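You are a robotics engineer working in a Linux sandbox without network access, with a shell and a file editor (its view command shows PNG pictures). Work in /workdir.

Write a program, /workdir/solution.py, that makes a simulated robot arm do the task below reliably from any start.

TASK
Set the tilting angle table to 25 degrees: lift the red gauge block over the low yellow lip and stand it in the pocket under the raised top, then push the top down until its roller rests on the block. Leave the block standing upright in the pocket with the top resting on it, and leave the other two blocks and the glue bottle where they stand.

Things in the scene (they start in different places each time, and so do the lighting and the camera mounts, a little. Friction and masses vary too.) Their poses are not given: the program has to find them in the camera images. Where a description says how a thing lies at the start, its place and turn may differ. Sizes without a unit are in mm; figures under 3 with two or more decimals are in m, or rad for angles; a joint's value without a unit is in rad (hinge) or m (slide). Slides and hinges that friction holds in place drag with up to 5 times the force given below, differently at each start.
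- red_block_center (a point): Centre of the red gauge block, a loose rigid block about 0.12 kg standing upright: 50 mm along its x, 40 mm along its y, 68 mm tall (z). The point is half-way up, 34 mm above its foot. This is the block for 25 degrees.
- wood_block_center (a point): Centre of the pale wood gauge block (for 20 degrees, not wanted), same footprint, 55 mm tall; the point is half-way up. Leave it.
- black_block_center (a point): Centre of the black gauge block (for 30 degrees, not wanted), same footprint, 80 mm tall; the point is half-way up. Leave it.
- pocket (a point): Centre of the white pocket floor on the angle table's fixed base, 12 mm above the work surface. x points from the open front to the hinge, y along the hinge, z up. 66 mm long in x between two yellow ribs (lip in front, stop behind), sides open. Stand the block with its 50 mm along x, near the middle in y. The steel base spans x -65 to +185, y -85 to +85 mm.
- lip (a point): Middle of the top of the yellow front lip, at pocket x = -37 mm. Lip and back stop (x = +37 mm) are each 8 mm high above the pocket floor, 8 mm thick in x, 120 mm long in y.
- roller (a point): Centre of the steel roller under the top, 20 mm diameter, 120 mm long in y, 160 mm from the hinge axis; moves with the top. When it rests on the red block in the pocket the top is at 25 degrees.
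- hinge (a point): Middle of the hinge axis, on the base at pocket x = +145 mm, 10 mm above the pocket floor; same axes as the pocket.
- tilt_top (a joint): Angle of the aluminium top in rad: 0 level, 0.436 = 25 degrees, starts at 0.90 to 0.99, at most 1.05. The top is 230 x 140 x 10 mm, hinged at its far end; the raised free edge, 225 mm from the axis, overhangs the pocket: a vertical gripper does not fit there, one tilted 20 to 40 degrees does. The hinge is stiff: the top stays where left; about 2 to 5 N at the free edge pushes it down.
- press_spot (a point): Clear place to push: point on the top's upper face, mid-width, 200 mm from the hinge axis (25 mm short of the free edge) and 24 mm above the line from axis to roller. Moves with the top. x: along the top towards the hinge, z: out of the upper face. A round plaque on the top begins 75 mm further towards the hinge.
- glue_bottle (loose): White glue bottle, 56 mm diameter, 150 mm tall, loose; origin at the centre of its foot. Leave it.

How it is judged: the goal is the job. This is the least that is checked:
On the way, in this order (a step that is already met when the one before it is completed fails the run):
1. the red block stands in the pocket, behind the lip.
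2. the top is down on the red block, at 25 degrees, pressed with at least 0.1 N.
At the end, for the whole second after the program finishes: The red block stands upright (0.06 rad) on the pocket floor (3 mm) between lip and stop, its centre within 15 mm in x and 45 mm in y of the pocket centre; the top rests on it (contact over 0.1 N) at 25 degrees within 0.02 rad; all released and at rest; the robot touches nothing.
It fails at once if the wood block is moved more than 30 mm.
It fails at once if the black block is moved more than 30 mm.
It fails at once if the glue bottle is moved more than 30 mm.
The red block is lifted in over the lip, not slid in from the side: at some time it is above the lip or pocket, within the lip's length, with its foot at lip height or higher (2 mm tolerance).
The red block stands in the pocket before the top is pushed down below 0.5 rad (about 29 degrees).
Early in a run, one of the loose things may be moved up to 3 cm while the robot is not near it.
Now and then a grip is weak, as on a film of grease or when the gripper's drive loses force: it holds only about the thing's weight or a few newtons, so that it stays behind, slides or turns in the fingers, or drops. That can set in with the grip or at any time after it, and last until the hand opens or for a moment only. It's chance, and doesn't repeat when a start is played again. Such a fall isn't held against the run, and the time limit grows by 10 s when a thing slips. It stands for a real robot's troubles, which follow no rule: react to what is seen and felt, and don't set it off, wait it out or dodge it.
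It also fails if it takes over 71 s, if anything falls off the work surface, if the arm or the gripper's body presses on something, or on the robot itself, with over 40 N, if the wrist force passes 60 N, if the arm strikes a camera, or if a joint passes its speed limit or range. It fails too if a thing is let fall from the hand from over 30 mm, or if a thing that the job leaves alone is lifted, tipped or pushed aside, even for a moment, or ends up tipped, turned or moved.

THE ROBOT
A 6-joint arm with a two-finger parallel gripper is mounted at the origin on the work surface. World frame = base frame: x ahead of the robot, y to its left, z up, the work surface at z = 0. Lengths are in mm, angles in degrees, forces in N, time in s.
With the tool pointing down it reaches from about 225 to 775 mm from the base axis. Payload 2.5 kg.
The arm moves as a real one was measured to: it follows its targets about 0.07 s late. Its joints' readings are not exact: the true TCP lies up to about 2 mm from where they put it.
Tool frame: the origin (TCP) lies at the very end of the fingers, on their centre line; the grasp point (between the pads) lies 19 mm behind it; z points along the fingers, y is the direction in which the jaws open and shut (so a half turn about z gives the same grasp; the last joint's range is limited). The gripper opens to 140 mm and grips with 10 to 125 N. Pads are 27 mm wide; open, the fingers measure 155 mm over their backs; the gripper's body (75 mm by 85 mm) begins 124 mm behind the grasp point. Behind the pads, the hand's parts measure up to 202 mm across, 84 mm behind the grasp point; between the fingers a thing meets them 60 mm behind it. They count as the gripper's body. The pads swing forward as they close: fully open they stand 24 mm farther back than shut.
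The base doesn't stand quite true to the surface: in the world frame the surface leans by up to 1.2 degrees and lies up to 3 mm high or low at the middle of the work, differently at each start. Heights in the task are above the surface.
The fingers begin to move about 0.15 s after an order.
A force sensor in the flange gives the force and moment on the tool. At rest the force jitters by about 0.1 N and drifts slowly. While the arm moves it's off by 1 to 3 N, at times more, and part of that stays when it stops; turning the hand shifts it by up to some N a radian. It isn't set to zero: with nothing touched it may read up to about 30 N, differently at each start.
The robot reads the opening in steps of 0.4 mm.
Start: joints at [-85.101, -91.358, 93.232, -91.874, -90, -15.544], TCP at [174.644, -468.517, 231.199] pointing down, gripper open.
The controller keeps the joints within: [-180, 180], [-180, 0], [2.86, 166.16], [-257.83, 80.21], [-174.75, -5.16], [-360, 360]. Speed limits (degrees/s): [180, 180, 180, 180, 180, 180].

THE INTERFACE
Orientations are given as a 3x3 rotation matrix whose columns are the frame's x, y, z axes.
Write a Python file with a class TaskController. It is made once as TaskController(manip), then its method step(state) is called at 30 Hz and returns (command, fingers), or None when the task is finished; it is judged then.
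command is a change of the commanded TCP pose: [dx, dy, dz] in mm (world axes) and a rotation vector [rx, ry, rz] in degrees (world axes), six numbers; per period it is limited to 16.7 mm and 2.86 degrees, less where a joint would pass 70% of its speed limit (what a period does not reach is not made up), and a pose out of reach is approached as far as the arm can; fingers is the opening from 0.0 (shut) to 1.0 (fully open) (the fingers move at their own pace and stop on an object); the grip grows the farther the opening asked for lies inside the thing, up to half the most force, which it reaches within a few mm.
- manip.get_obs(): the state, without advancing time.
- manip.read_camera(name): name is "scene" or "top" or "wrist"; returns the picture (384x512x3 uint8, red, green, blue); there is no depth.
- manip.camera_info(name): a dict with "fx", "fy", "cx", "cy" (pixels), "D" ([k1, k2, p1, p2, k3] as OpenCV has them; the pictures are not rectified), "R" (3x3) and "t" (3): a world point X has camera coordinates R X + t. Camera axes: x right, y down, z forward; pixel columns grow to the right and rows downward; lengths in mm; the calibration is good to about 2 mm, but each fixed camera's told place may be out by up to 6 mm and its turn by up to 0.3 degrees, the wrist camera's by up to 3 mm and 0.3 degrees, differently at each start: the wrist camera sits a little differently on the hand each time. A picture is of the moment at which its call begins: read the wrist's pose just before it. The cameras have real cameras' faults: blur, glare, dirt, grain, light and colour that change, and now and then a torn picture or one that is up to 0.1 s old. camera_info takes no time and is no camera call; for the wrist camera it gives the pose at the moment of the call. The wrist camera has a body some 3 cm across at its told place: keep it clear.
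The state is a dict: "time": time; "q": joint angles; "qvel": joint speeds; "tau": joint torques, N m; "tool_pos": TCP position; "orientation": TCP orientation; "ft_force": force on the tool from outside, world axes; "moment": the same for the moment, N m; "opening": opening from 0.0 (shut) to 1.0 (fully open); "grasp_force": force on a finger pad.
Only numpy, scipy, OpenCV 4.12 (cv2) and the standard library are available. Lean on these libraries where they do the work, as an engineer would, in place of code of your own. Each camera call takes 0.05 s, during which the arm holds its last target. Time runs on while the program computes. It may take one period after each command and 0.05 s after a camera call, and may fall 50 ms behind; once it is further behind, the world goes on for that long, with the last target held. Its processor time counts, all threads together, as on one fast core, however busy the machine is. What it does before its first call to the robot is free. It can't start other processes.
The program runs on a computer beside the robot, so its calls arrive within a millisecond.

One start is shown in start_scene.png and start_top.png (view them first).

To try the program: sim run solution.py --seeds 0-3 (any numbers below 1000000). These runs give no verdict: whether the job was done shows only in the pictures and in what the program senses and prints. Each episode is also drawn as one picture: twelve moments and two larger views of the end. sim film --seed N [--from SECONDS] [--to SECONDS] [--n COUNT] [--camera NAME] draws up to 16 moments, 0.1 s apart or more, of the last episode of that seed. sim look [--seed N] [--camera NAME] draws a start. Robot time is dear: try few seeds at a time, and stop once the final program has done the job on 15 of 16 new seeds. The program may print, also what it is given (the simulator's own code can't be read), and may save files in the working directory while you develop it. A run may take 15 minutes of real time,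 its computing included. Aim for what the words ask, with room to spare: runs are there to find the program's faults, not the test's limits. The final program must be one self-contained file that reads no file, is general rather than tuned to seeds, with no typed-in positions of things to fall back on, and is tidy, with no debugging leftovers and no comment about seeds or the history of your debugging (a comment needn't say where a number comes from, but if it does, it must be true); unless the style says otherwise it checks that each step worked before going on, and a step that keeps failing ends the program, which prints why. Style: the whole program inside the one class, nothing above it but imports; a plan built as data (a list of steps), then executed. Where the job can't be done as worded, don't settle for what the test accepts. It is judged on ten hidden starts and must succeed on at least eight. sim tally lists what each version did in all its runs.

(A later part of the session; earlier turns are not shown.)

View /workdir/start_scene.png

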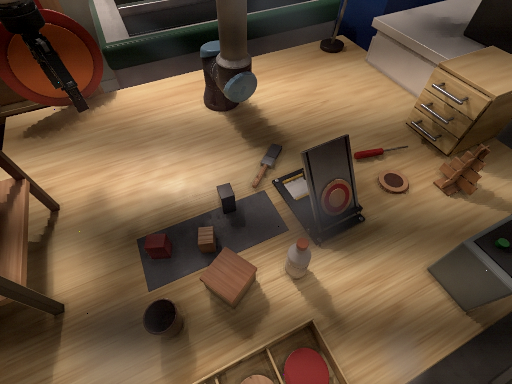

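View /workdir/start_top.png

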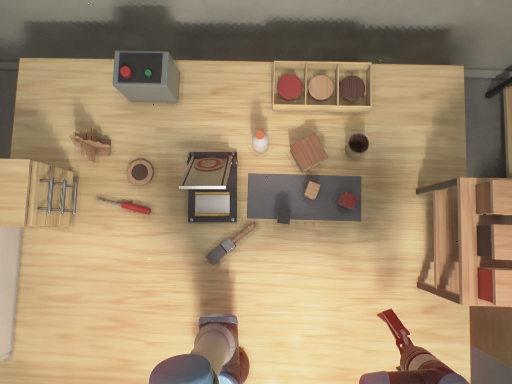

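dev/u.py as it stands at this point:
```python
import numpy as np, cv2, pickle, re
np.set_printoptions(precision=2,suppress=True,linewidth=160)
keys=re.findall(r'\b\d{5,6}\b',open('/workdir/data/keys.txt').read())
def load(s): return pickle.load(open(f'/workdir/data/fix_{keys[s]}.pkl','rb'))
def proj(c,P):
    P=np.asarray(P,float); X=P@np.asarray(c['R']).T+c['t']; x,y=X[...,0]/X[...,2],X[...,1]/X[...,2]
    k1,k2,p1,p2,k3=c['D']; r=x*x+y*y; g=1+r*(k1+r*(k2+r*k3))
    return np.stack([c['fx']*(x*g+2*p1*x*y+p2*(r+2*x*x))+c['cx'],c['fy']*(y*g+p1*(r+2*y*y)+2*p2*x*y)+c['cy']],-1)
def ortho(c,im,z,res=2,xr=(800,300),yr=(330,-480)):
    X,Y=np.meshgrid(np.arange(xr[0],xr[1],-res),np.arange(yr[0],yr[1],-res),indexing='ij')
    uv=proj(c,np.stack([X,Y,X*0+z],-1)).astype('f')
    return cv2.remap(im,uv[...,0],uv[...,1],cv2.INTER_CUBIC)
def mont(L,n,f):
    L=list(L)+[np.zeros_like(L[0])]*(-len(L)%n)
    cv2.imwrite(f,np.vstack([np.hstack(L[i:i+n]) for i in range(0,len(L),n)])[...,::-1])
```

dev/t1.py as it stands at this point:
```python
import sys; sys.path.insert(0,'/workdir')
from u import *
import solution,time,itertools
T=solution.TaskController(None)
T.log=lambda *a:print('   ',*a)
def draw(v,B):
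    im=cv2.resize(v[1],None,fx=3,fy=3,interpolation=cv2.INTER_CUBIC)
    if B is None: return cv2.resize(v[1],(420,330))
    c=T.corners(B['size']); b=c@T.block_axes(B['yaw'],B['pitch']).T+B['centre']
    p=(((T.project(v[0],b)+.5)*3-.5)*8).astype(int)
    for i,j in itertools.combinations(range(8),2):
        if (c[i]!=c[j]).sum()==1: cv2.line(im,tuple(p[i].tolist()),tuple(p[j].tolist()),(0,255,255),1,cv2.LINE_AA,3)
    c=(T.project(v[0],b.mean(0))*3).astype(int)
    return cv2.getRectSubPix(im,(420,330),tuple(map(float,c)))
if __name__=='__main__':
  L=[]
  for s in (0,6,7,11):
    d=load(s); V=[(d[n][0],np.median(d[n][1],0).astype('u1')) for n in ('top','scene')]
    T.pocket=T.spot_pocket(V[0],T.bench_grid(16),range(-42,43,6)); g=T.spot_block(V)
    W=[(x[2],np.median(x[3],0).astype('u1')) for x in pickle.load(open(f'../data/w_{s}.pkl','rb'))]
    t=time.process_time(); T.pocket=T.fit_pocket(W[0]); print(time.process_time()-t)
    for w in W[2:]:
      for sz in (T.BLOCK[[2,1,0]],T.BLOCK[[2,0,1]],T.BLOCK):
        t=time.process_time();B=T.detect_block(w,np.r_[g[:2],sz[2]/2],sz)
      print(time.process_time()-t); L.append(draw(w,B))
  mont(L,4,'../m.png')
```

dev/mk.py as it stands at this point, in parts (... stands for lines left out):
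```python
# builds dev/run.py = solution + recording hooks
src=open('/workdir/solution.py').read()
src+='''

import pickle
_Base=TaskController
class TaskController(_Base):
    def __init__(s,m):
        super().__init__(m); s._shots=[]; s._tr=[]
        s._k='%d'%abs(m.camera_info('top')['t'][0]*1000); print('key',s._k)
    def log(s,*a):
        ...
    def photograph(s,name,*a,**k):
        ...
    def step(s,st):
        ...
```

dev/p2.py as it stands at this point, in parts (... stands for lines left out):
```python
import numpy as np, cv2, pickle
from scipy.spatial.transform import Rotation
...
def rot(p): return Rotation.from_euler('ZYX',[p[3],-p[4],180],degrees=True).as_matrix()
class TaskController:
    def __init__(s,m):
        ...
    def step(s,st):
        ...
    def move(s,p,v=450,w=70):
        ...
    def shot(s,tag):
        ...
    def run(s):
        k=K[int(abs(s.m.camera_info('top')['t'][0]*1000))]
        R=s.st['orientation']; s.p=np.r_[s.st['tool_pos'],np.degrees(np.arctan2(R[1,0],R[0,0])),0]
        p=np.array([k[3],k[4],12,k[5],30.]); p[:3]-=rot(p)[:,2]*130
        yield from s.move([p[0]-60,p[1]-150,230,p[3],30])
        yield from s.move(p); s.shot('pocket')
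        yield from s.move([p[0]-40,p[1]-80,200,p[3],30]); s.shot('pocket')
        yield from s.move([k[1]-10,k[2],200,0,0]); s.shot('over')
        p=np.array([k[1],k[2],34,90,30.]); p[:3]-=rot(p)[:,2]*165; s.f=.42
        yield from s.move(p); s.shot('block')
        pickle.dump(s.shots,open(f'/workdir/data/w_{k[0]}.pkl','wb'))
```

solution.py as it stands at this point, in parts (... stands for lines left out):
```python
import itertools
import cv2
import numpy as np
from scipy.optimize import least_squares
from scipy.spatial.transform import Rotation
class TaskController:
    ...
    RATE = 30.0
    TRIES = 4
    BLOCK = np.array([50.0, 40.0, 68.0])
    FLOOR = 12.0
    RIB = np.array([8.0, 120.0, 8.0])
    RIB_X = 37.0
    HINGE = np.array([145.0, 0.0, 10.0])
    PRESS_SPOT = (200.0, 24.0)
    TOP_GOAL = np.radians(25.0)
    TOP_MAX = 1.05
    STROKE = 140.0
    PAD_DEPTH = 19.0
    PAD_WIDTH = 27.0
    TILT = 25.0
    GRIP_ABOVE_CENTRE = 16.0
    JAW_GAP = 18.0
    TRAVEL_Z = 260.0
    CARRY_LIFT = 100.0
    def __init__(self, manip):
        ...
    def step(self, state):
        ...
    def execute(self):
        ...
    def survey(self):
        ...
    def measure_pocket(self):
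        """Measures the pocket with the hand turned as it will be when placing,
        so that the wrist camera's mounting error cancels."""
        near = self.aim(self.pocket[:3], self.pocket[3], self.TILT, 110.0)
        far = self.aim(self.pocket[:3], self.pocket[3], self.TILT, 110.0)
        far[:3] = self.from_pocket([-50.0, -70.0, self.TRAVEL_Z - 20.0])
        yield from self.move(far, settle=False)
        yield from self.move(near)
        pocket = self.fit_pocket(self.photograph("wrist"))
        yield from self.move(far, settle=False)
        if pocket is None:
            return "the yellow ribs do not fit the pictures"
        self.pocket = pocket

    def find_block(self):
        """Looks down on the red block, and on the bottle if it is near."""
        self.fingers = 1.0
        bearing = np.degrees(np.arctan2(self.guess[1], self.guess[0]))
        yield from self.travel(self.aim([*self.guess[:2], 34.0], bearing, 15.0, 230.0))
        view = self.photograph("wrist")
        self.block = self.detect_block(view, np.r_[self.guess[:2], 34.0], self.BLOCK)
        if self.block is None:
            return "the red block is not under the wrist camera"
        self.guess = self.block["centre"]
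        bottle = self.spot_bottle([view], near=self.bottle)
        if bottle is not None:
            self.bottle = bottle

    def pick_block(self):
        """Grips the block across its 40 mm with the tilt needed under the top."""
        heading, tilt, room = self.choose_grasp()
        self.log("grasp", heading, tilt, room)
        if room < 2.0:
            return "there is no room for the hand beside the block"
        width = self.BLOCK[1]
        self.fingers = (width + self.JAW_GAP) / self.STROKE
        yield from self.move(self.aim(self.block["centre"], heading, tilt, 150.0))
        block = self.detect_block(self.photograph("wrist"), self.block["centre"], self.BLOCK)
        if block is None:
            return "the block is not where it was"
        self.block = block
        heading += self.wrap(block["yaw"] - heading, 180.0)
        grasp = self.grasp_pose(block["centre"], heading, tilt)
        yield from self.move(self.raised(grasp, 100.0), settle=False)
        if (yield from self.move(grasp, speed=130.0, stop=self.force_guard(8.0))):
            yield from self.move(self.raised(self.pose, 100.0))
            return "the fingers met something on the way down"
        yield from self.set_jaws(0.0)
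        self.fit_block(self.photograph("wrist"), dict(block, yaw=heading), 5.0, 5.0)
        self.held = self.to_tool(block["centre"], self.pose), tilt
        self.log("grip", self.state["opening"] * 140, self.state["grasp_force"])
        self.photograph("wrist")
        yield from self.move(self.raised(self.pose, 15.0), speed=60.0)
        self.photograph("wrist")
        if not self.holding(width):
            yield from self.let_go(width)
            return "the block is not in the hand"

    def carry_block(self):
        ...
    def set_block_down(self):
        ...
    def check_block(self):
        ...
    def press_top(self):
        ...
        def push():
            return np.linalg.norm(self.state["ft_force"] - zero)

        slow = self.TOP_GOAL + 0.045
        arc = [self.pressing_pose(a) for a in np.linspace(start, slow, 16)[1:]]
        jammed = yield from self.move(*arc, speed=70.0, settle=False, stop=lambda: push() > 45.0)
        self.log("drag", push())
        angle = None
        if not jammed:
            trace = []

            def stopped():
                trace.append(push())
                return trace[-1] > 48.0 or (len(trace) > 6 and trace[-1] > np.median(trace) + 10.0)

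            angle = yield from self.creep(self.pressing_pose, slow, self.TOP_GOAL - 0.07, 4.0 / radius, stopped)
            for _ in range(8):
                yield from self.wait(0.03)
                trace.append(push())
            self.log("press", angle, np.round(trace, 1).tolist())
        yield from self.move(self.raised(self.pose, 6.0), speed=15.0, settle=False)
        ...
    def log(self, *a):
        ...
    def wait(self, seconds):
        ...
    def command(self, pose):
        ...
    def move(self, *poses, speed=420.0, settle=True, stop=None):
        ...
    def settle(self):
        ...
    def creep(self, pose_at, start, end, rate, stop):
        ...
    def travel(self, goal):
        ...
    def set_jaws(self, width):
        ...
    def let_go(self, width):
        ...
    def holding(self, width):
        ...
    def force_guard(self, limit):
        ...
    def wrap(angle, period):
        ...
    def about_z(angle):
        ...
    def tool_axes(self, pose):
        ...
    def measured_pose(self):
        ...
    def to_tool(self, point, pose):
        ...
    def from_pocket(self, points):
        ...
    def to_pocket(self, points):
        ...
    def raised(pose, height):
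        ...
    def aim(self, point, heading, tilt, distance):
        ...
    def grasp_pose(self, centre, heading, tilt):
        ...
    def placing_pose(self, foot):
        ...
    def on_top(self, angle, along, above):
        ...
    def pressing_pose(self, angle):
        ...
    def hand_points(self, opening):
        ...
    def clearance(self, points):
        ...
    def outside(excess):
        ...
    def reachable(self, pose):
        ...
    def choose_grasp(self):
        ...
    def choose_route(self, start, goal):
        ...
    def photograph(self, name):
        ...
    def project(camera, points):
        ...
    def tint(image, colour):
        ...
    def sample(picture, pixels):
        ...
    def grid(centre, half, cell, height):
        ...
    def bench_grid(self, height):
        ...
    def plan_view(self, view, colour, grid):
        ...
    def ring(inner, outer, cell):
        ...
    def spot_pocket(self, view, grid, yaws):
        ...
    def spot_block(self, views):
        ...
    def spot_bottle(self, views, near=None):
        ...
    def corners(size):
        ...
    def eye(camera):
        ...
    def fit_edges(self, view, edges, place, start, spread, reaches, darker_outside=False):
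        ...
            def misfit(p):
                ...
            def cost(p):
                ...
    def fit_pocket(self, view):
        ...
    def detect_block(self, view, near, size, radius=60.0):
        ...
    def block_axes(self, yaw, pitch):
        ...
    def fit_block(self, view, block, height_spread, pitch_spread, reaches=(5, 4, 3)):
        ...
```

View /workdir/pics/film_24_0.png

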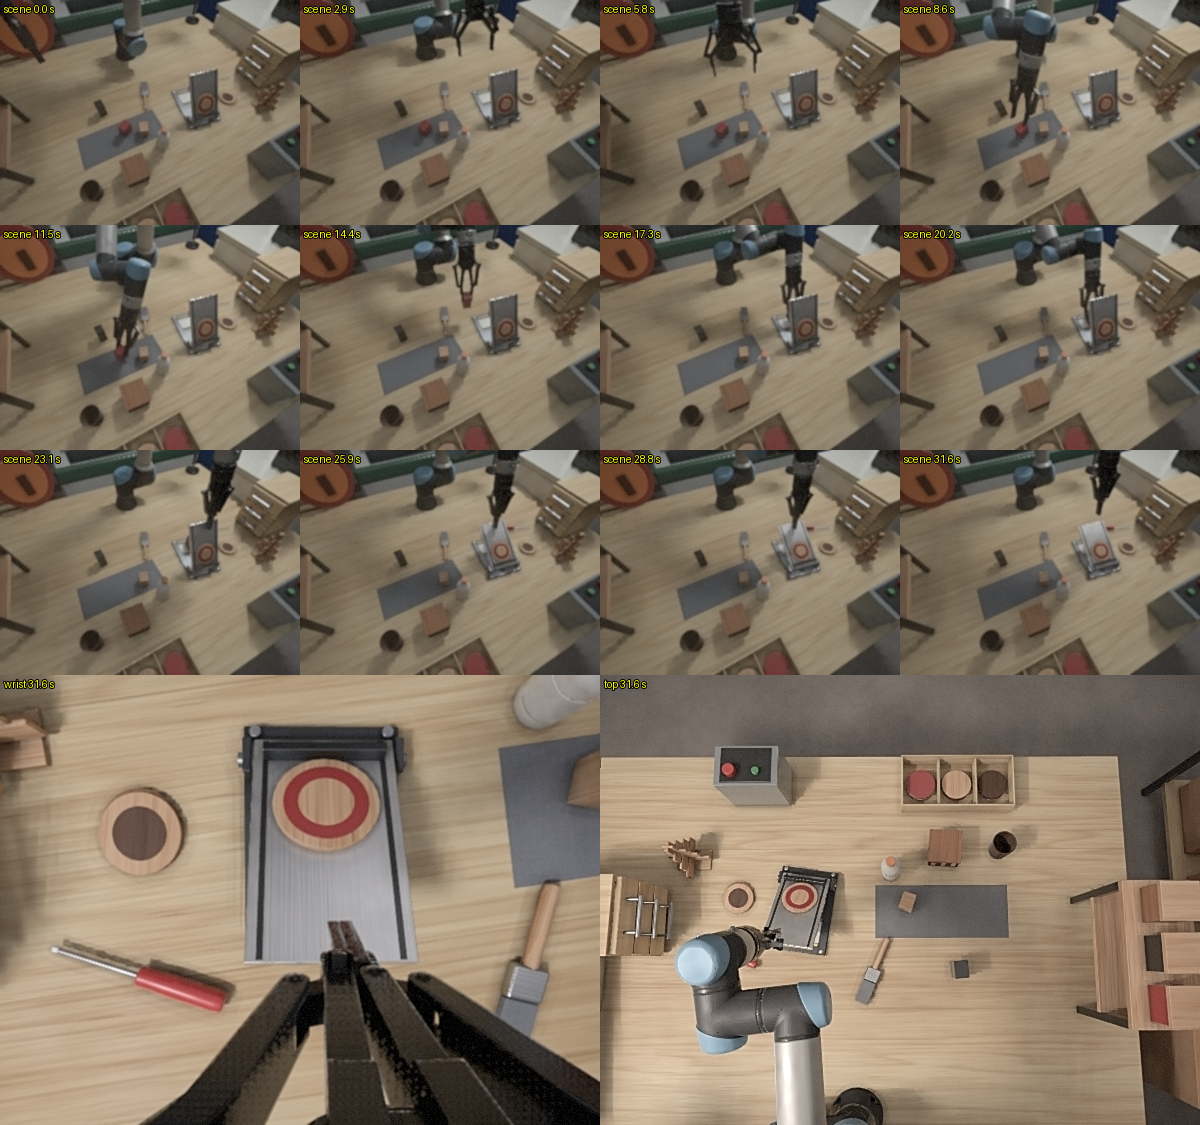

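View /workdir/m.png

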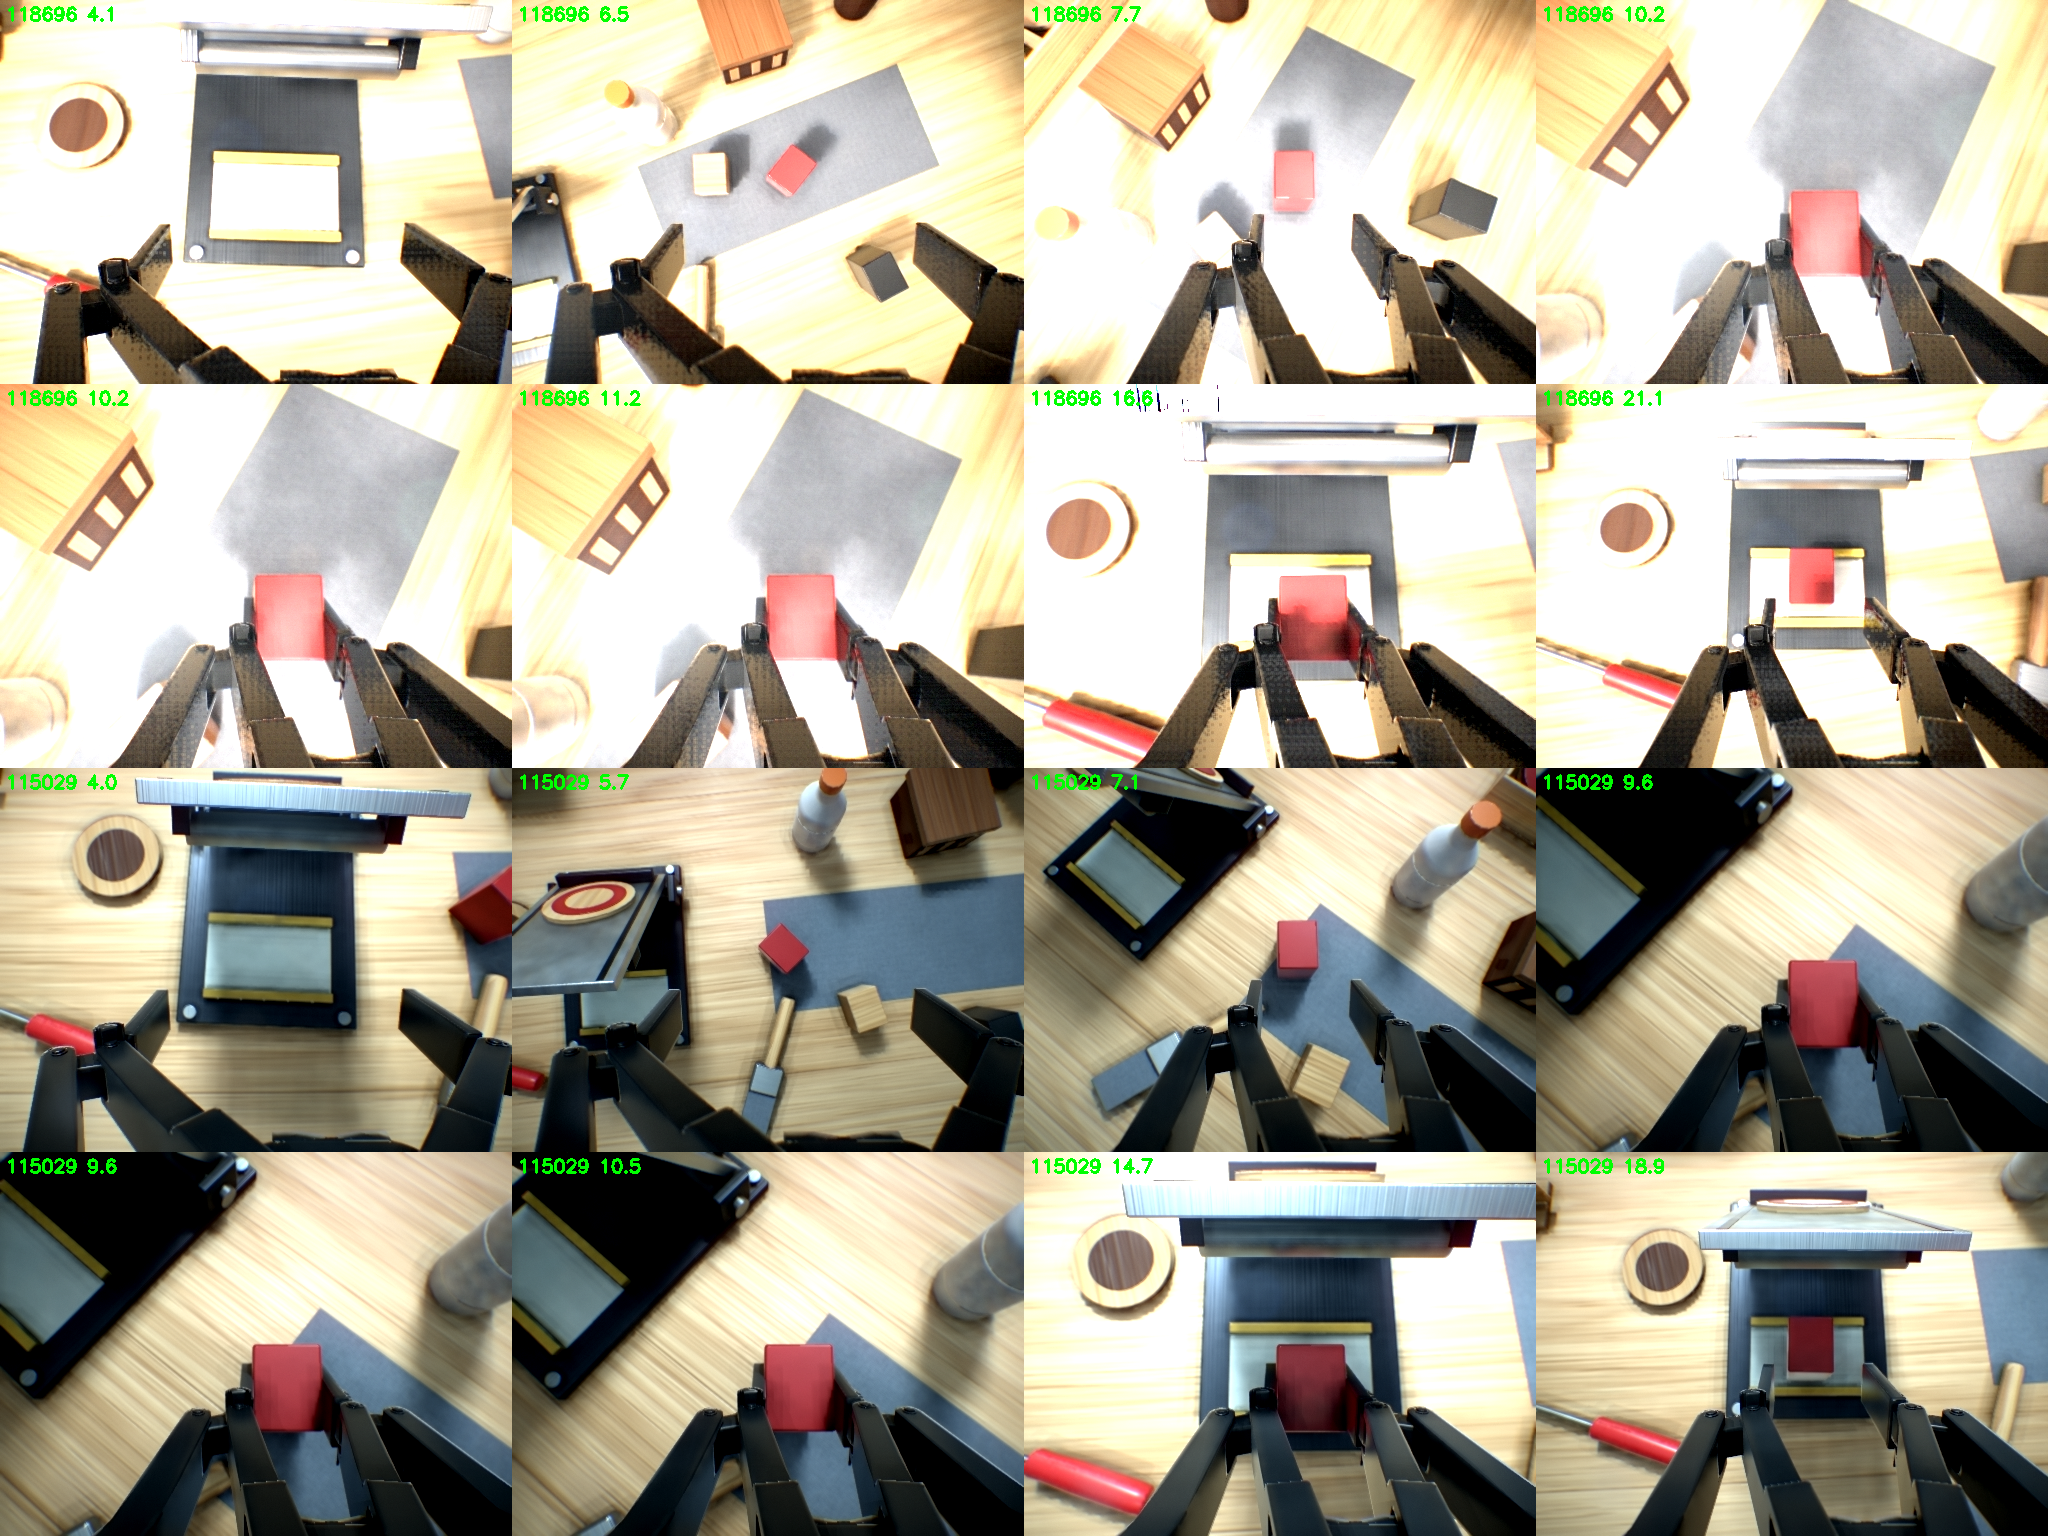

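```bash
cd /workdir; python3 - <<'E'
s=open('solution.py').read()
s=s.replace("4.0 / radius","8.0 / radius").replace("np.round(trace, 1).tolist()","np.round(trace[::3], 1).tolist()")
s=s.replace("""        self.photograph("wrist")
        yield from self.move(self.raised(self.pose, 15.0)""","""        yield from self.move(self.raised(self.pose, 15.0)""")
open('solution.py','w').write(s)
E
sed -i 's/^import pickle/import pickle\nnp.set_printoptions(suppress=True,precision=2,linewidth=200)/' dev/mk.py
python3 dev/mk.py; sim run dev/run.py --seeds 1-5,8-10 | grep -v -E "score|bottle|: ok"
```

```text
seed 1: ran (29.61 s, 0.42 s of it while the program computed)
  peaks (forces smoothed over 0.04 s; joint_speed as a share of its limit): {'wrist_N': 15.88, 'joint_speed': 0.57}
  printed:
    key 95673
           pocket [604. 130.  12.  18.] [605.5 124.   12.   16. ] [605.73 123.26  11.84  16.27] 1.0
           block [50. 40. 68.] [ 660.67 -310.94   32.56   61.13    0.  ] 0.938
           grasp 61.131 25.0 150.011
           block [50. 40. 68.] [ 658.17 -313.66   30.31   60.53    0.  ] 0.789
           block [50. 40. 68.] [ 656.03 -313.43   28.39   60.67   -0.29] 0.764
           grip 38.481 62.151
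           route [35, 35, 35, 35]
           floor -4.333 [-0.71 -0.93  3.64]
           block [50. 40. 68.] [603.8  125.27  43.25  17.43   0.  ] 0.887
           placed -1.287 2.473 31.409 1.153
           drag 2.673
           press 0.433 [2.7, 3.0, 3.0, 3.3, 3.2, 2.9, 2.4, 2.9, 3.1, 2.7, 5.7, 9.8, 14.1, 15.5, 15.2]
    done: the top rests on the red block
seed 2: ran (27.85 s, 0.47 s of it while the program computed)
  peaks (forces smoothed over 0.04 s; joint_speed as a share of its limit): {'wrist_N': 15.48, 'joint_speed': 0.54}
  printed:
    key 133156
           pocket [577. 211.  12.  -6.] [568. 211.  12.  -6.] [567.37 210.99  16.64  -6.05] 1.0
           block [50. 40. 68.] [584.97 -33.01  32.87  37.17   0.  ] 0.931
           grasp 37.169 25.0 96.122
           block [50. 40. 68.] [587.2  -33.92  30.97  36.97  -0.  ] 0.866
           block [50. 40. 68.] [587.32 -33.78  28.54  37.04  -1.38] 0.806
           grip 38.481 62.569
           route [21, 35, 35, 35]
           floor -4.667 [-1.53 -0.82 -2.89]
           block [50. 40. 68.] [566.72 210.62  47.86  -5.32  -0.01] 0.951
           placed -0.611 -0.433 31.223 0.735
           drag 3.471
           press 0.425 [3.5, 3.8, 3.5, 4.0, 3.7, 4.2, 4.5, 3.8, 3.9, 3.9, 3.8, 3.8, 6.7, 10.6, 15.0, 16.0, 15.9]
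    done: the top rests on the red block
seed 3: ran (29.85 s, 0.47 s of it while the program computed)
  peaks (forces smoothed over 0.04 s; joint_speed as a share of its limit): {'wrist_N': 16.9, 'joint_speed': 0.57}
  printed:
    key 109665
           pocket [568. 148.  12.   6.] [566.5 152.5  12.    8. ] [566.31 152.64  13.5    6.6 ] 1.0
           block [50. 40. 68.] [ 637.56 -325.28   33.46  108.12   -0.  ] 0.944
           grasp -71.884 25.0 109.922
           block [50. 40. 68.] [ 640.37 -325.19   32.26  107.76    0.01] 0.951
           block [50. 40. 68.] [ 641.49 -326.31   28.68  -72.94   -0.27] 0.778
           grip 38.481 63.159
           route [35, 35, 35, 35]
           floor -3.0 [ 0.23 -0.22  3.77]
           block [50. 40. 68.] [565.99 153.63  44.85   7.29  -0.01] 0.866
           placed -0.204 1.019 31.345 0.692
           drag 3.275
           press 0.406 [3.3, 3.7, 3.3, 3.4, 3.3, 3.4, 3.4, 3.6, 3.6, 3.3, 3.4, 3.5, 3.6, 3.5, 3.2, 3.7, 4.5, 7.3, 11.8, 16.7, 16.6, 16.3]
    done: the top rests on the red block
seed 4: ran (26.82 s, 0.43 s of it while the program computed)
  peaks (forces smoothed over 0.04 s; joint_speed as a share of its limit): {'wrist_N': 14.4, 'joint_speed': 0.58}
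  printed:
    key 108916
           pocket [610.  43.  12.  -6.] [613.   44.5  12.   -6. ] [613.69  44.24  12.57  -5.92] 1.0
           block [50. 40. 68.] [ 581.71 -198.45   32.01   51.93   -0.  ] 0.795
           grasp 51.934 25.0 86.99
           block [50. 40. 68.] [ 580.84 -196.89   30.8    51.07    0.  ] 0.986
           block [50. 40. 68.] [ 580.66 -196.9    31.65   51.11    0.64] 0.833
           grip 38.862 62.085
           route [35, 35, 35, 35]
           floor -0.667 [-5.23 -1.42  2.33]
           block [50. 40. 68.] [610.78  46.19  46.43  -4.32   0.01] 0.937
           placed -3.096 1.636 33.863 1.597
           drag 2.644
           press 0.435 [2.6, 3.3, 2.9, 3.0, 2.9, 3.4, 2.6, 3.0, 3.0, 2.8, 6.4, 10.6, 14.6, 14.4, 14.4]
    done: the top rests on the red block
seed 5: ran (28.21 s, 0.46 s of it while the program computed)
  peaks (forces smoothed over 0.04 s; joint_speed as a share of its limit): {'wrist_N': 15.72, 'joint_speed': 0.55}
  printed:
    key 111724
           pocket [562. 115.  12.   0.] [565. 115.  12.  -2.] [564.1  115.71  15.79  -1.12] 1.0
           block [50. 40. 68.] [471.46 -65.13  33.37  82.81  -0.  ] 0.889
           grasp 82.806 25.0 85.142
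           block [50. 40. 68.] [470.58 -61.42  32.26  83.2   -0.  ] 0.845
           block [50. 40. 68.] [470.18 -62.31  32.13  81.59  -1.01] 0.667
           grip 38.481 62.081
           route [35, 35, 35, 35]
           floor -2.667 [-3.07 -7.71  2.31]
           block [50. 40. 68.] [562.8  115.28  47.83  -1.92  -0.01] 0.915
           placed -1.288 -0.454 32.034 -0.798
           drag 3.166
           press 0.42 [3.2, 3.8, 3.7, 3.5, 3.7, 3.6, 3.8, 3.6, 3.6, 3.9, 3.6, 3.4, 3.6, 3.6, 7.6, 12.2, 15.9, 15.3, 15.2]
    done: the top rests on the red block
seed 8: ran (28.52 s, 0.43 s of it while the program computed)
  peaks (forces smoothed over 0.04 s; joint_speed as a share of its limit): {'wrist_N': 14.9, 'joint_speed': 0.58}
  printed:
    key 146831
           pocket [592. 121.  12.  12.] [589. 127.  12.  12.] [587.62 126.53  14.09  11.89] 1.0
           block [50. 40. 68.] [ 480.25 -140.09   34.23   64.26   -0.01] 0.74
           grasp 64.259 25.0 196.682
           block [50. 40. 68.] [ 479.37 -143.43   32.43   64.52   -0.  ] 0.944
           block [50. 40. 68.] [ 477.87 -142.52   30.83   63.98    0.25] 0.931
           grip 38.481 61.834
           route [35, 35, 35, 35]
           floor -5.667 [ 3.53  0.71 10.2 ]
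           block [50. 40. 68.] [586.6  127.69  45.44  12.28   0.01] 0.782
           placed -0.765 1.341 31.355 0.381
           drag 3.139
           press 0.421 [3.1, 3.1, 2.8, 3.1, 3.3, 3.3, 2.9, 3.0, 3.1, 3.4, 3.1, 3.4, 3.0, 5.3, 9.1, 14.1, 15.3, 15.0]
    done: the top rests on the red block
seed 9: ran (28.04 s, 0.46 s of it while the program computed)
  peaks (forces smoothed over 0.04 s; joint_speed as a share of its limit): {'wrist_N': 16.07, 'joint_speed': 0.58}
  printed:
    key 99186
           pocket [604.  22.  12.  12.] [598.   20.5  12.   12. ] [597.34  20.43  12.55  11.85] 1.0
           block [50. 40. 68.] [ 560.65 -211.61   33.22   74.6    -0.  ] 1.0
           grasp 74.602 25.0 143.77
           block [50. 40. 68.] [ 561.79 -210.87   33.02   75.27    0.  ] 1.0
           block [50. 40. 68.] [ 562.5  -211.63   29.5    75.35   -0.63] 0.806
           grip 38.481 61.783
           route [35, 35, 35, 35]
           floor -4.333 [-4.9   0.66  0.75]
           block [50. 40. 68.] [595.78  19.57  45.15  12.13   0.  ] 0.88
           placed -1.704 -0.516 32.601 0.282
           drag 3.768
           press 0.424 [3.8, 3.9, 4.2, 4.3, 4.1, 3.8, 3.9, 3.9, 4.1, 4.3, 4.1, 4.2, 4.2, 8.2, 13.1, 16.6, 16.2, 16.2]
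    done: the top rests on the red block
seed 10: ran (27.5 s, 0.45 s of it while the program computed)
  peaks (forces smoothed over 0.04 s; joint_speed as a share of its limit): {'wrist_N': 15.25, 'joint_speed': 0.55}
  printed:
    key 141327
           pocket [556.  22.  12.  -6.] [553.  25.  12.  -4.] [552.62  25.46  15.21  -4.35] 1.0
           block [50. 40. 68.] [ 514.23 -386.66   33.2   147.58   -0.  ] 1.0
           grasp -32.419 25.0 246.124
           block [50. 40. 68.] [ 514.19 -388.03   31.27  146.38   -0.  ] 0.979
           block [50. 40. 68.] [ 516.36 -386.43   27.4   -32.59   -0.48] 0.736
           grip 38.481 62.586
           route [35, 35, 35, 35]
           floor -4.333 [2.06 6.81 8.97]
           block [50. 40. 68.] [552.41  27.97  46.28  -2.03   0.  ] 0.697
           placed -0.406 2.491 31.073 2.317
           drag 3.568
           press 0.435 [3.6, 3.9, 3.6, 3.8, 3.7, 3.8, 3.6, 3.9, 4.1, 3.7, 7.1, 11.1, 16.1, 16.1, 15.9]
    done: the top rests on the red block
seed 1 drawn, picture: /workdir/pics/film_32_1.png
seed 2 drawn, picture: /workdir/pics/film_32_2.png
seed 3 drawn, picture: /workdir/pics/film_32_3.png
seed 4 drawn, picture: /workdir/pics/film_32_4.png
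seed 5 drawn, picture: /workdir/pics/film_32_5.png
seed 8 drawn, picture: /workdir/pics/film_32_8.png
seed 9 drawn, picture: /workdir/pics/film_32_9.png
seed 10 drawn, picture: /workdir/pics/film_32_10.png
8 run
```

```bash
cd /workdir/dev; cat > tr.py <<'E'
from u import *
import glob,sys
for f in (sorted(glob.glob('../data/r_*.pkl')) if len(sys.argv)<2 else [f'../data/r_{k}.pkl' for k in sys.argv[1:]]):
    S,tr=pickle.load(open(f,'rb')); h=(abs(tr[:,7]-39)<3)&(tr[:,0]>8)
    i=np.where(h)[0]
    if len(i)<20: continue
    i=i[np.r_[True,np.cumsum(np.diff(i)>1)==0]][8:-8]
    print(f[10:],tr[i[[0,-1]],0],'gf',tr[i,8].min().round(1),tr[i,8].max().round(1),'open',tr[i,7].min().round(1),tr[i,7].max().round(1), 'q',tr[:,9:15].min(0).round(),tr[:,9:15].max(0).round())
E
python3 tr.py; python3 -c "
from u import *
L=[]
for k in (95673,133156,109665,108916,111724,146831,99186,141327,133002):
    S,tr=pickle.load(open(f'../data/r_{k}.pkl','rb')); L.append(S[3][3][1])
mont(L,3,'../m.png')"
```

View /workdir/m.png

```text
108916.pkl [10.17 17.03] gf 11.8 67.8 open 38.5 39.6 q [ -85. -111.   72. -158.  -90. -105.] [ -8. -71. 125. -92. -65.  -2.]
109665.pkl [10.67 19.33] gf 62.9 62.9 open 38.5 38.5 q [ -85. -117.   77. -159. -108.  -22.] [  2. -62. 128. -92. -83.  43.]
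111724.pkl [10.69 18.09] gf 61.6 61.7 open 38.5 38.5 q [ -85. -118.   79. -159.  -90. -132.] [ -2. -77. 130. -85. -65.  -1.]
115029.pkl [ 9.97 17.48] gf 62.0 62.1 open 38.5 38.5 q [ -85. -121.   82. -158.  -93.  -79.] [  5. -79. 134. -92. -65.   7.]
118696.pkl [10.58 19.65] gf 62.7 62.8 open 38.5 38.5 q [ -85. -123.   84. -157. -104.  -20.] [ 12. -74. 136. -92. -86.  33.]
133156.pkl [10.23 17.87] gf 62.3 62.4 open 38.5 38.5 q [ -85. -120.   74. -156.  -99.  -74.] [ 15. -73. 131. -92. -66.  19.]
141327.pkl [ 9.38 17.72] gf 62.2 62.5 open 38.5 38.5 q [ -85. -115.   83. -159.  -90.  -23.] [-11. -74. 132. -92. -80.  -7.]
146831.pkl [10.93 18.37] gf 61.4 61.5 open 38.5 38.5 q [ -85. -114.   74. -158.  -90. -122.] [ -0. -74. 127. -89. -65. -12.]
95673.pkl [11.39 19.73] gf 61.8 61.9 open 38.5 38.5 q [ -85. -112.   57. -156.  -90. -115.] [ -0. -53. 124. -82. -65. -14.]
99186.pkl [10.86 17.96] gf 61.4 61.4 open 38.5 38.5 q [ -85. -108.   75. -155.  -90. -128.] [-10. -66. 126. -82. -65. -16.]
```

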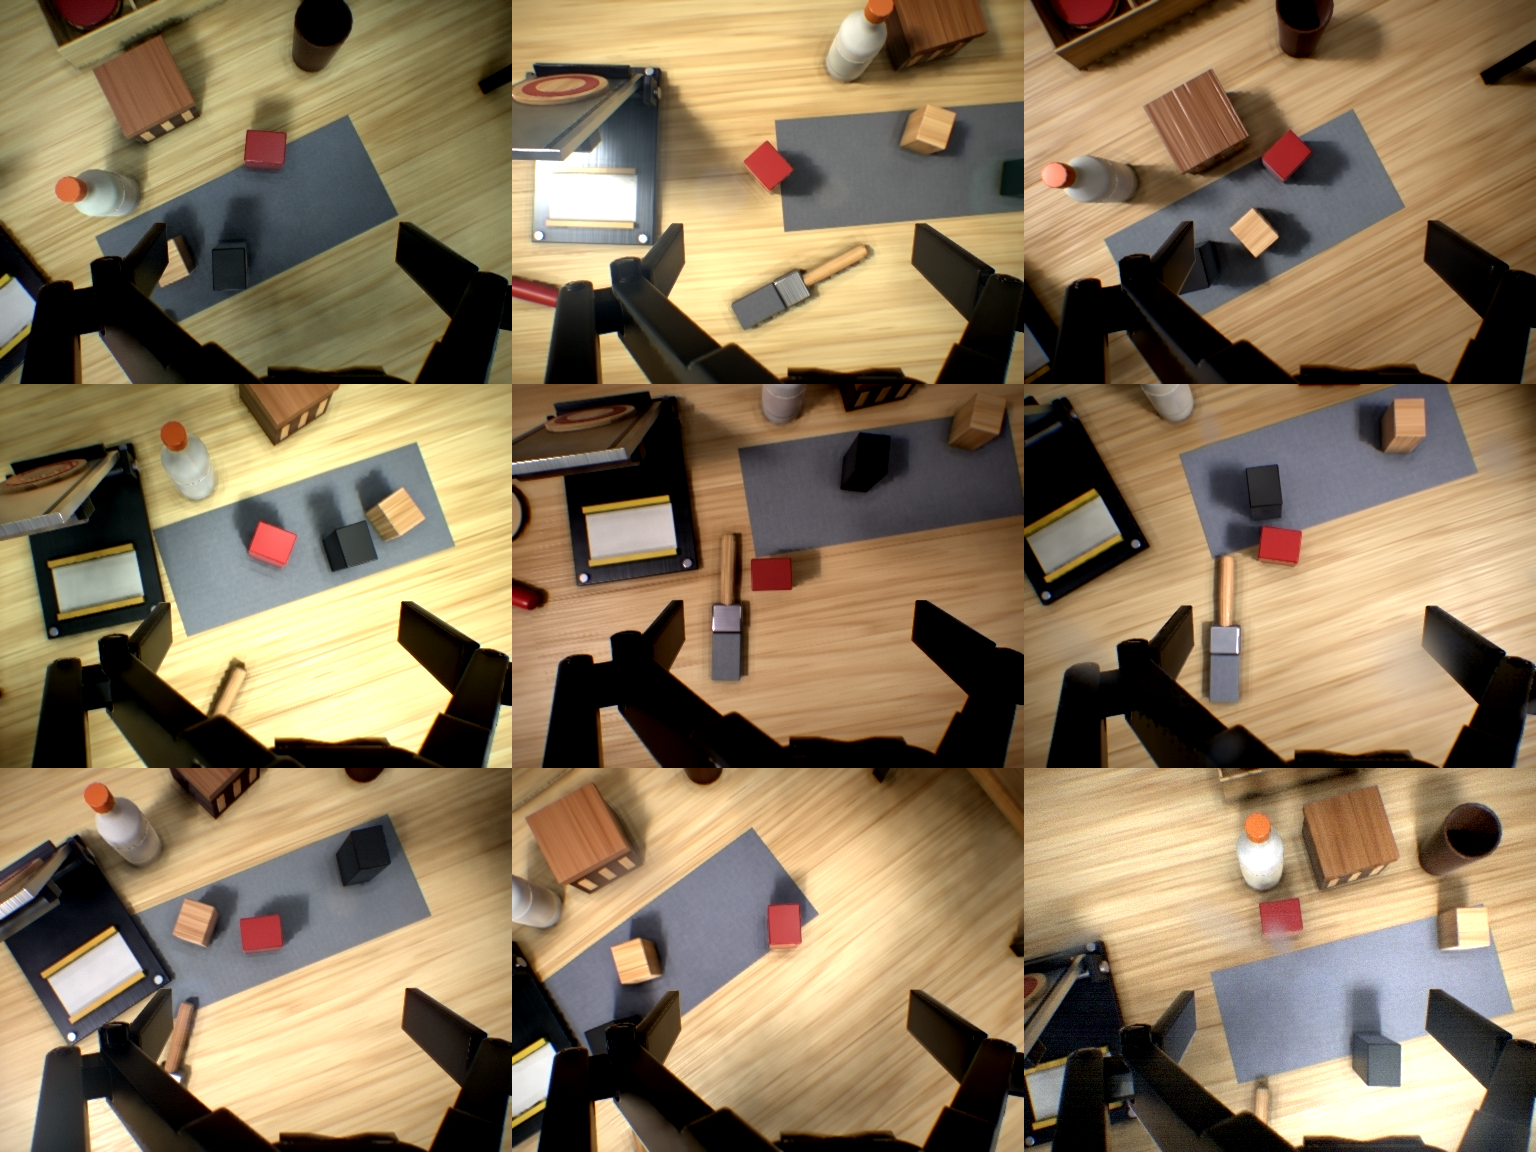

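```bash
cd /workdir/dev; python3 - <<'E'
s=open('p2.py').read()
s=s[:s.index("        p=np.array([k[3]")].replace("        k=K[int(abs(s.m.camera_info('top')['t'][0]*1000))]\n","")
s+='''        s.f=56/140
        yield from s.move([600,-300,430,-25,20]); yield from s.move([780,-230,400,-25,40])
        pickle.dump((s.p,s.m.camera_info('scene'),s.m.read_camera('scene')),open('/workdir/data/hand.pkl','wb'))
'''
open('p3.py','w').write(s)
E
cd ..; sim run dev/p3.py --seeds 1 >/dev/null; cd dev; cat > t4.py <<'E'
from t1 import *
p,c,im=pickle.load(open('../data/hand.pkl','rb'))
Z,Y=np.mgrid[-200:20:.3,-100:100:.3]
o=T.sample(im,T.project(c,np.dstack([Z*0,Y,Z])@T.tool_axes(p).T+p[:3])); o=(255*(o/255)**.55).astype('u1')
for z in range(-200,20,20): cv2.line(o,(0,int((z+200)/.3)),(700,int((z+200)/.3)),(0,255,0)); cv2.putText(o,str(z),(0,int((z+200)/.3)),0,.5,(255,0,0))
for y in range(-100,100,20): cv2.line(o,(int((y+100)/.3),0),(int((y+100)/.3),800),(0,255,0)); cv2.putText(o,str(y),(int((y+100)/.3),12),0,.5,(255,0,0))
S,_=pickle.load(open('../data/r_109665.pkl','rb'))
L=[]
for h in (55,70,85,100):
    g=T.grid((700,-260),(90,90),.5,h); a,b=[T.sample(S[i][3][1],T.project(S[i][3][0],g))[...,1] for i in (3,5)]
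    x=np.dstack([a,b,b]); cv2.putText(x,str(h),(5,20),0,.7,(0,255,0),2); L.append(x)
m=np.vstack([np.hstack(L[:2]),np.hstack(L[2:])])
cv2.imwrite('../m.png',np.hstack([o[:722],m])[...,::-1])
E
python3 t4.py
```

View /workdir/m.png

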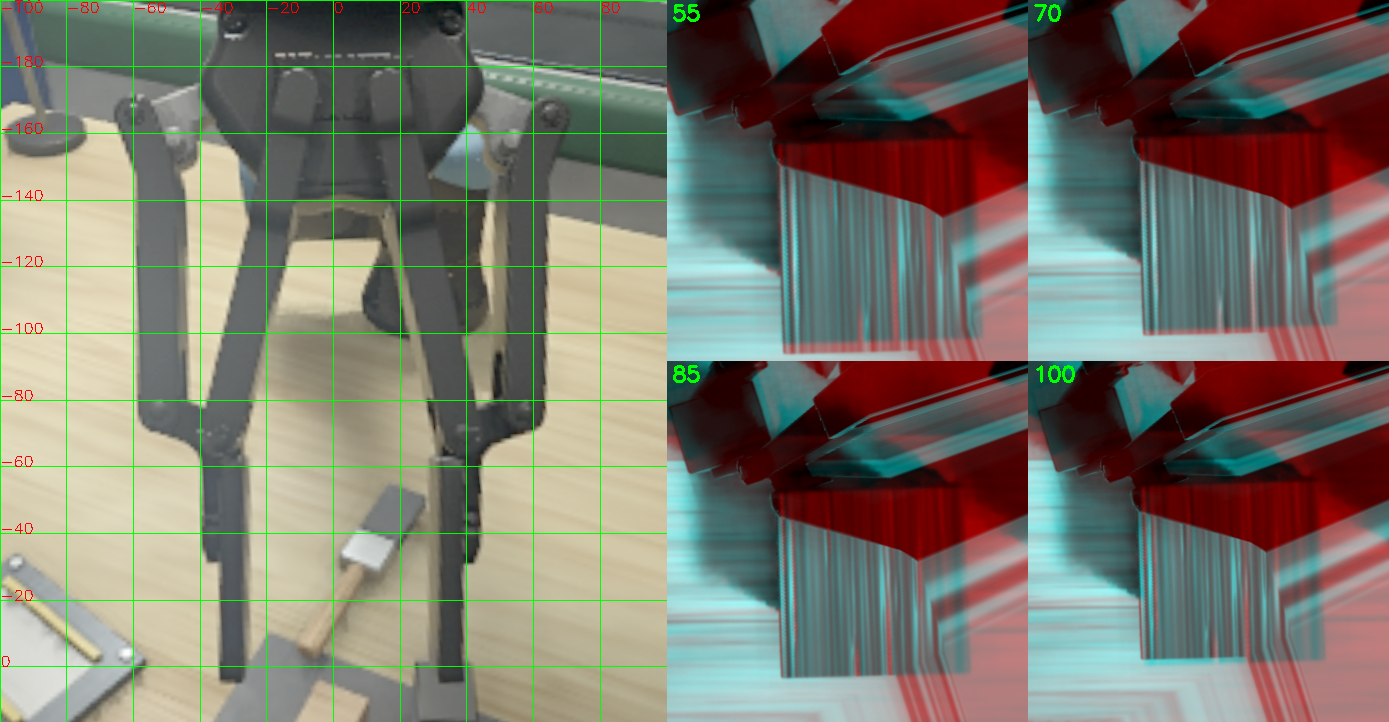

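```bash
cd /workdir/dev; cat > t5.py <<'E'
from t1 import *
import glob
T.log=lambda *a:0
def neigh(self,view,near):
    camera,image=view
    picture=np.log(cv2.GaussianBlur(image.astype(np.float32),(0,0),0.7)+25.0)
    cell=1.25; height=68.
    flat=self.grid((0,0),(160,160),cell,0.)
    found=[]
    for yaw in np.arange(0.,180.,7.5):
        axes=self.about_z(yaw); origin=np.r_[near[:2],0]
        grid=flat@axes.T+origin; eye=(self.eye(camera)-origin)@axes
        top,foot=(self.sample(picture,self.project(camera,grid+[0,0,z])) for z in (height,0.))
        sides=[]
        for axis in (0,1):
            length=int(self.BLOCK[1-axis]*.8/cell)|1
            def strength(plan):
                g=cv2.Sobel(plan,-1,axis,1-axis,scale=.25)
                g=np.linalg.norm(cv2.blur(g,(length//3,1) if axis==0 else (1,length//3)),axis=2)
                g=cv2.blur(g/(g+.15),(length,1) if axis==0 else (1,length))
                return cv2.dilate(g,np.ones((3,3)))
            st,sf=strength(top),strength(foot)
            for sign in (-1,1):
                shift=-sign*round(self.BLOCK[axis]/2/cell)
                facing=sign*(eye[axis]-flat[...,axis])>self.BLOCK[axis]/2
                a=np.roll(st,shift,axis)
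                sides.append(np.where(facing,np.maximum(a,(a+3*np.roll(sf,shift,axis))/4),a))
        score=(np.min(sides,0)+np.mean(sides,0))/2
        r=np.hypot(flat[...,0],flat[...,1]); score[(r<45)|(r>125)]=0
        pk=(score==cv2.dilate(score,np.ones((15,15))))&(score>.25)
        found+=[(s,c,yaw) for s,c in zip(score[pk],grid[pk])]
    out=[]
    for s,c,yaw in sorted(found,key=lambda f:-f[0]):
        if all(np.linalg.norm(c-o[1])>40 for o in out): out.append((s,c,yaw))
    return out[:4]
L=[]
V=[]
for f in sorted(glob.glob('../data/r_*.pkl')):
    S,tr=pickle.load(open(f,'rb')); V.append((S[3][3],S[3][2][:3]+T.tool_axes(S[3][2])[:,2]*230))
for v,g in V:
    B=T.detect_block(v,g,T.BLOCK); t=time.process_time(); N=neigh(T,v,B['centre']); print(time.process_time()-t)
    im=cv2.resize(v[1],None,fx=2,fy=2)
    for s,c,yaw in N:
        p=T.project(v[0],T.corners(T.BLOCK)[[1,3,7,5]]@T.about_z(yaw).T+c+[0,0,34])*2+.5
        cv2.polylines(im,[p.astype('i4')],True,(0,255,255),1); cv2.putText(im,'%.2f'%s,tuple(p.mean(0).astype(int)-[18,0]),0,.55,(0,255,0),2)
    L.append(im[90:590,290:790])
mont(L,4,'../m.png')
E
python3 t5.py
```

View /workdir/m.png

```text
0.3483326520000001
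0.3500808739999999
0.3283293979999997
0.35194687599999996
0.35243321699999974
0.3523540559999998
0.35247085700000014
0.3540708579999996
0.35333398800000015
0.3462380789999999
0.3556165199999999
```

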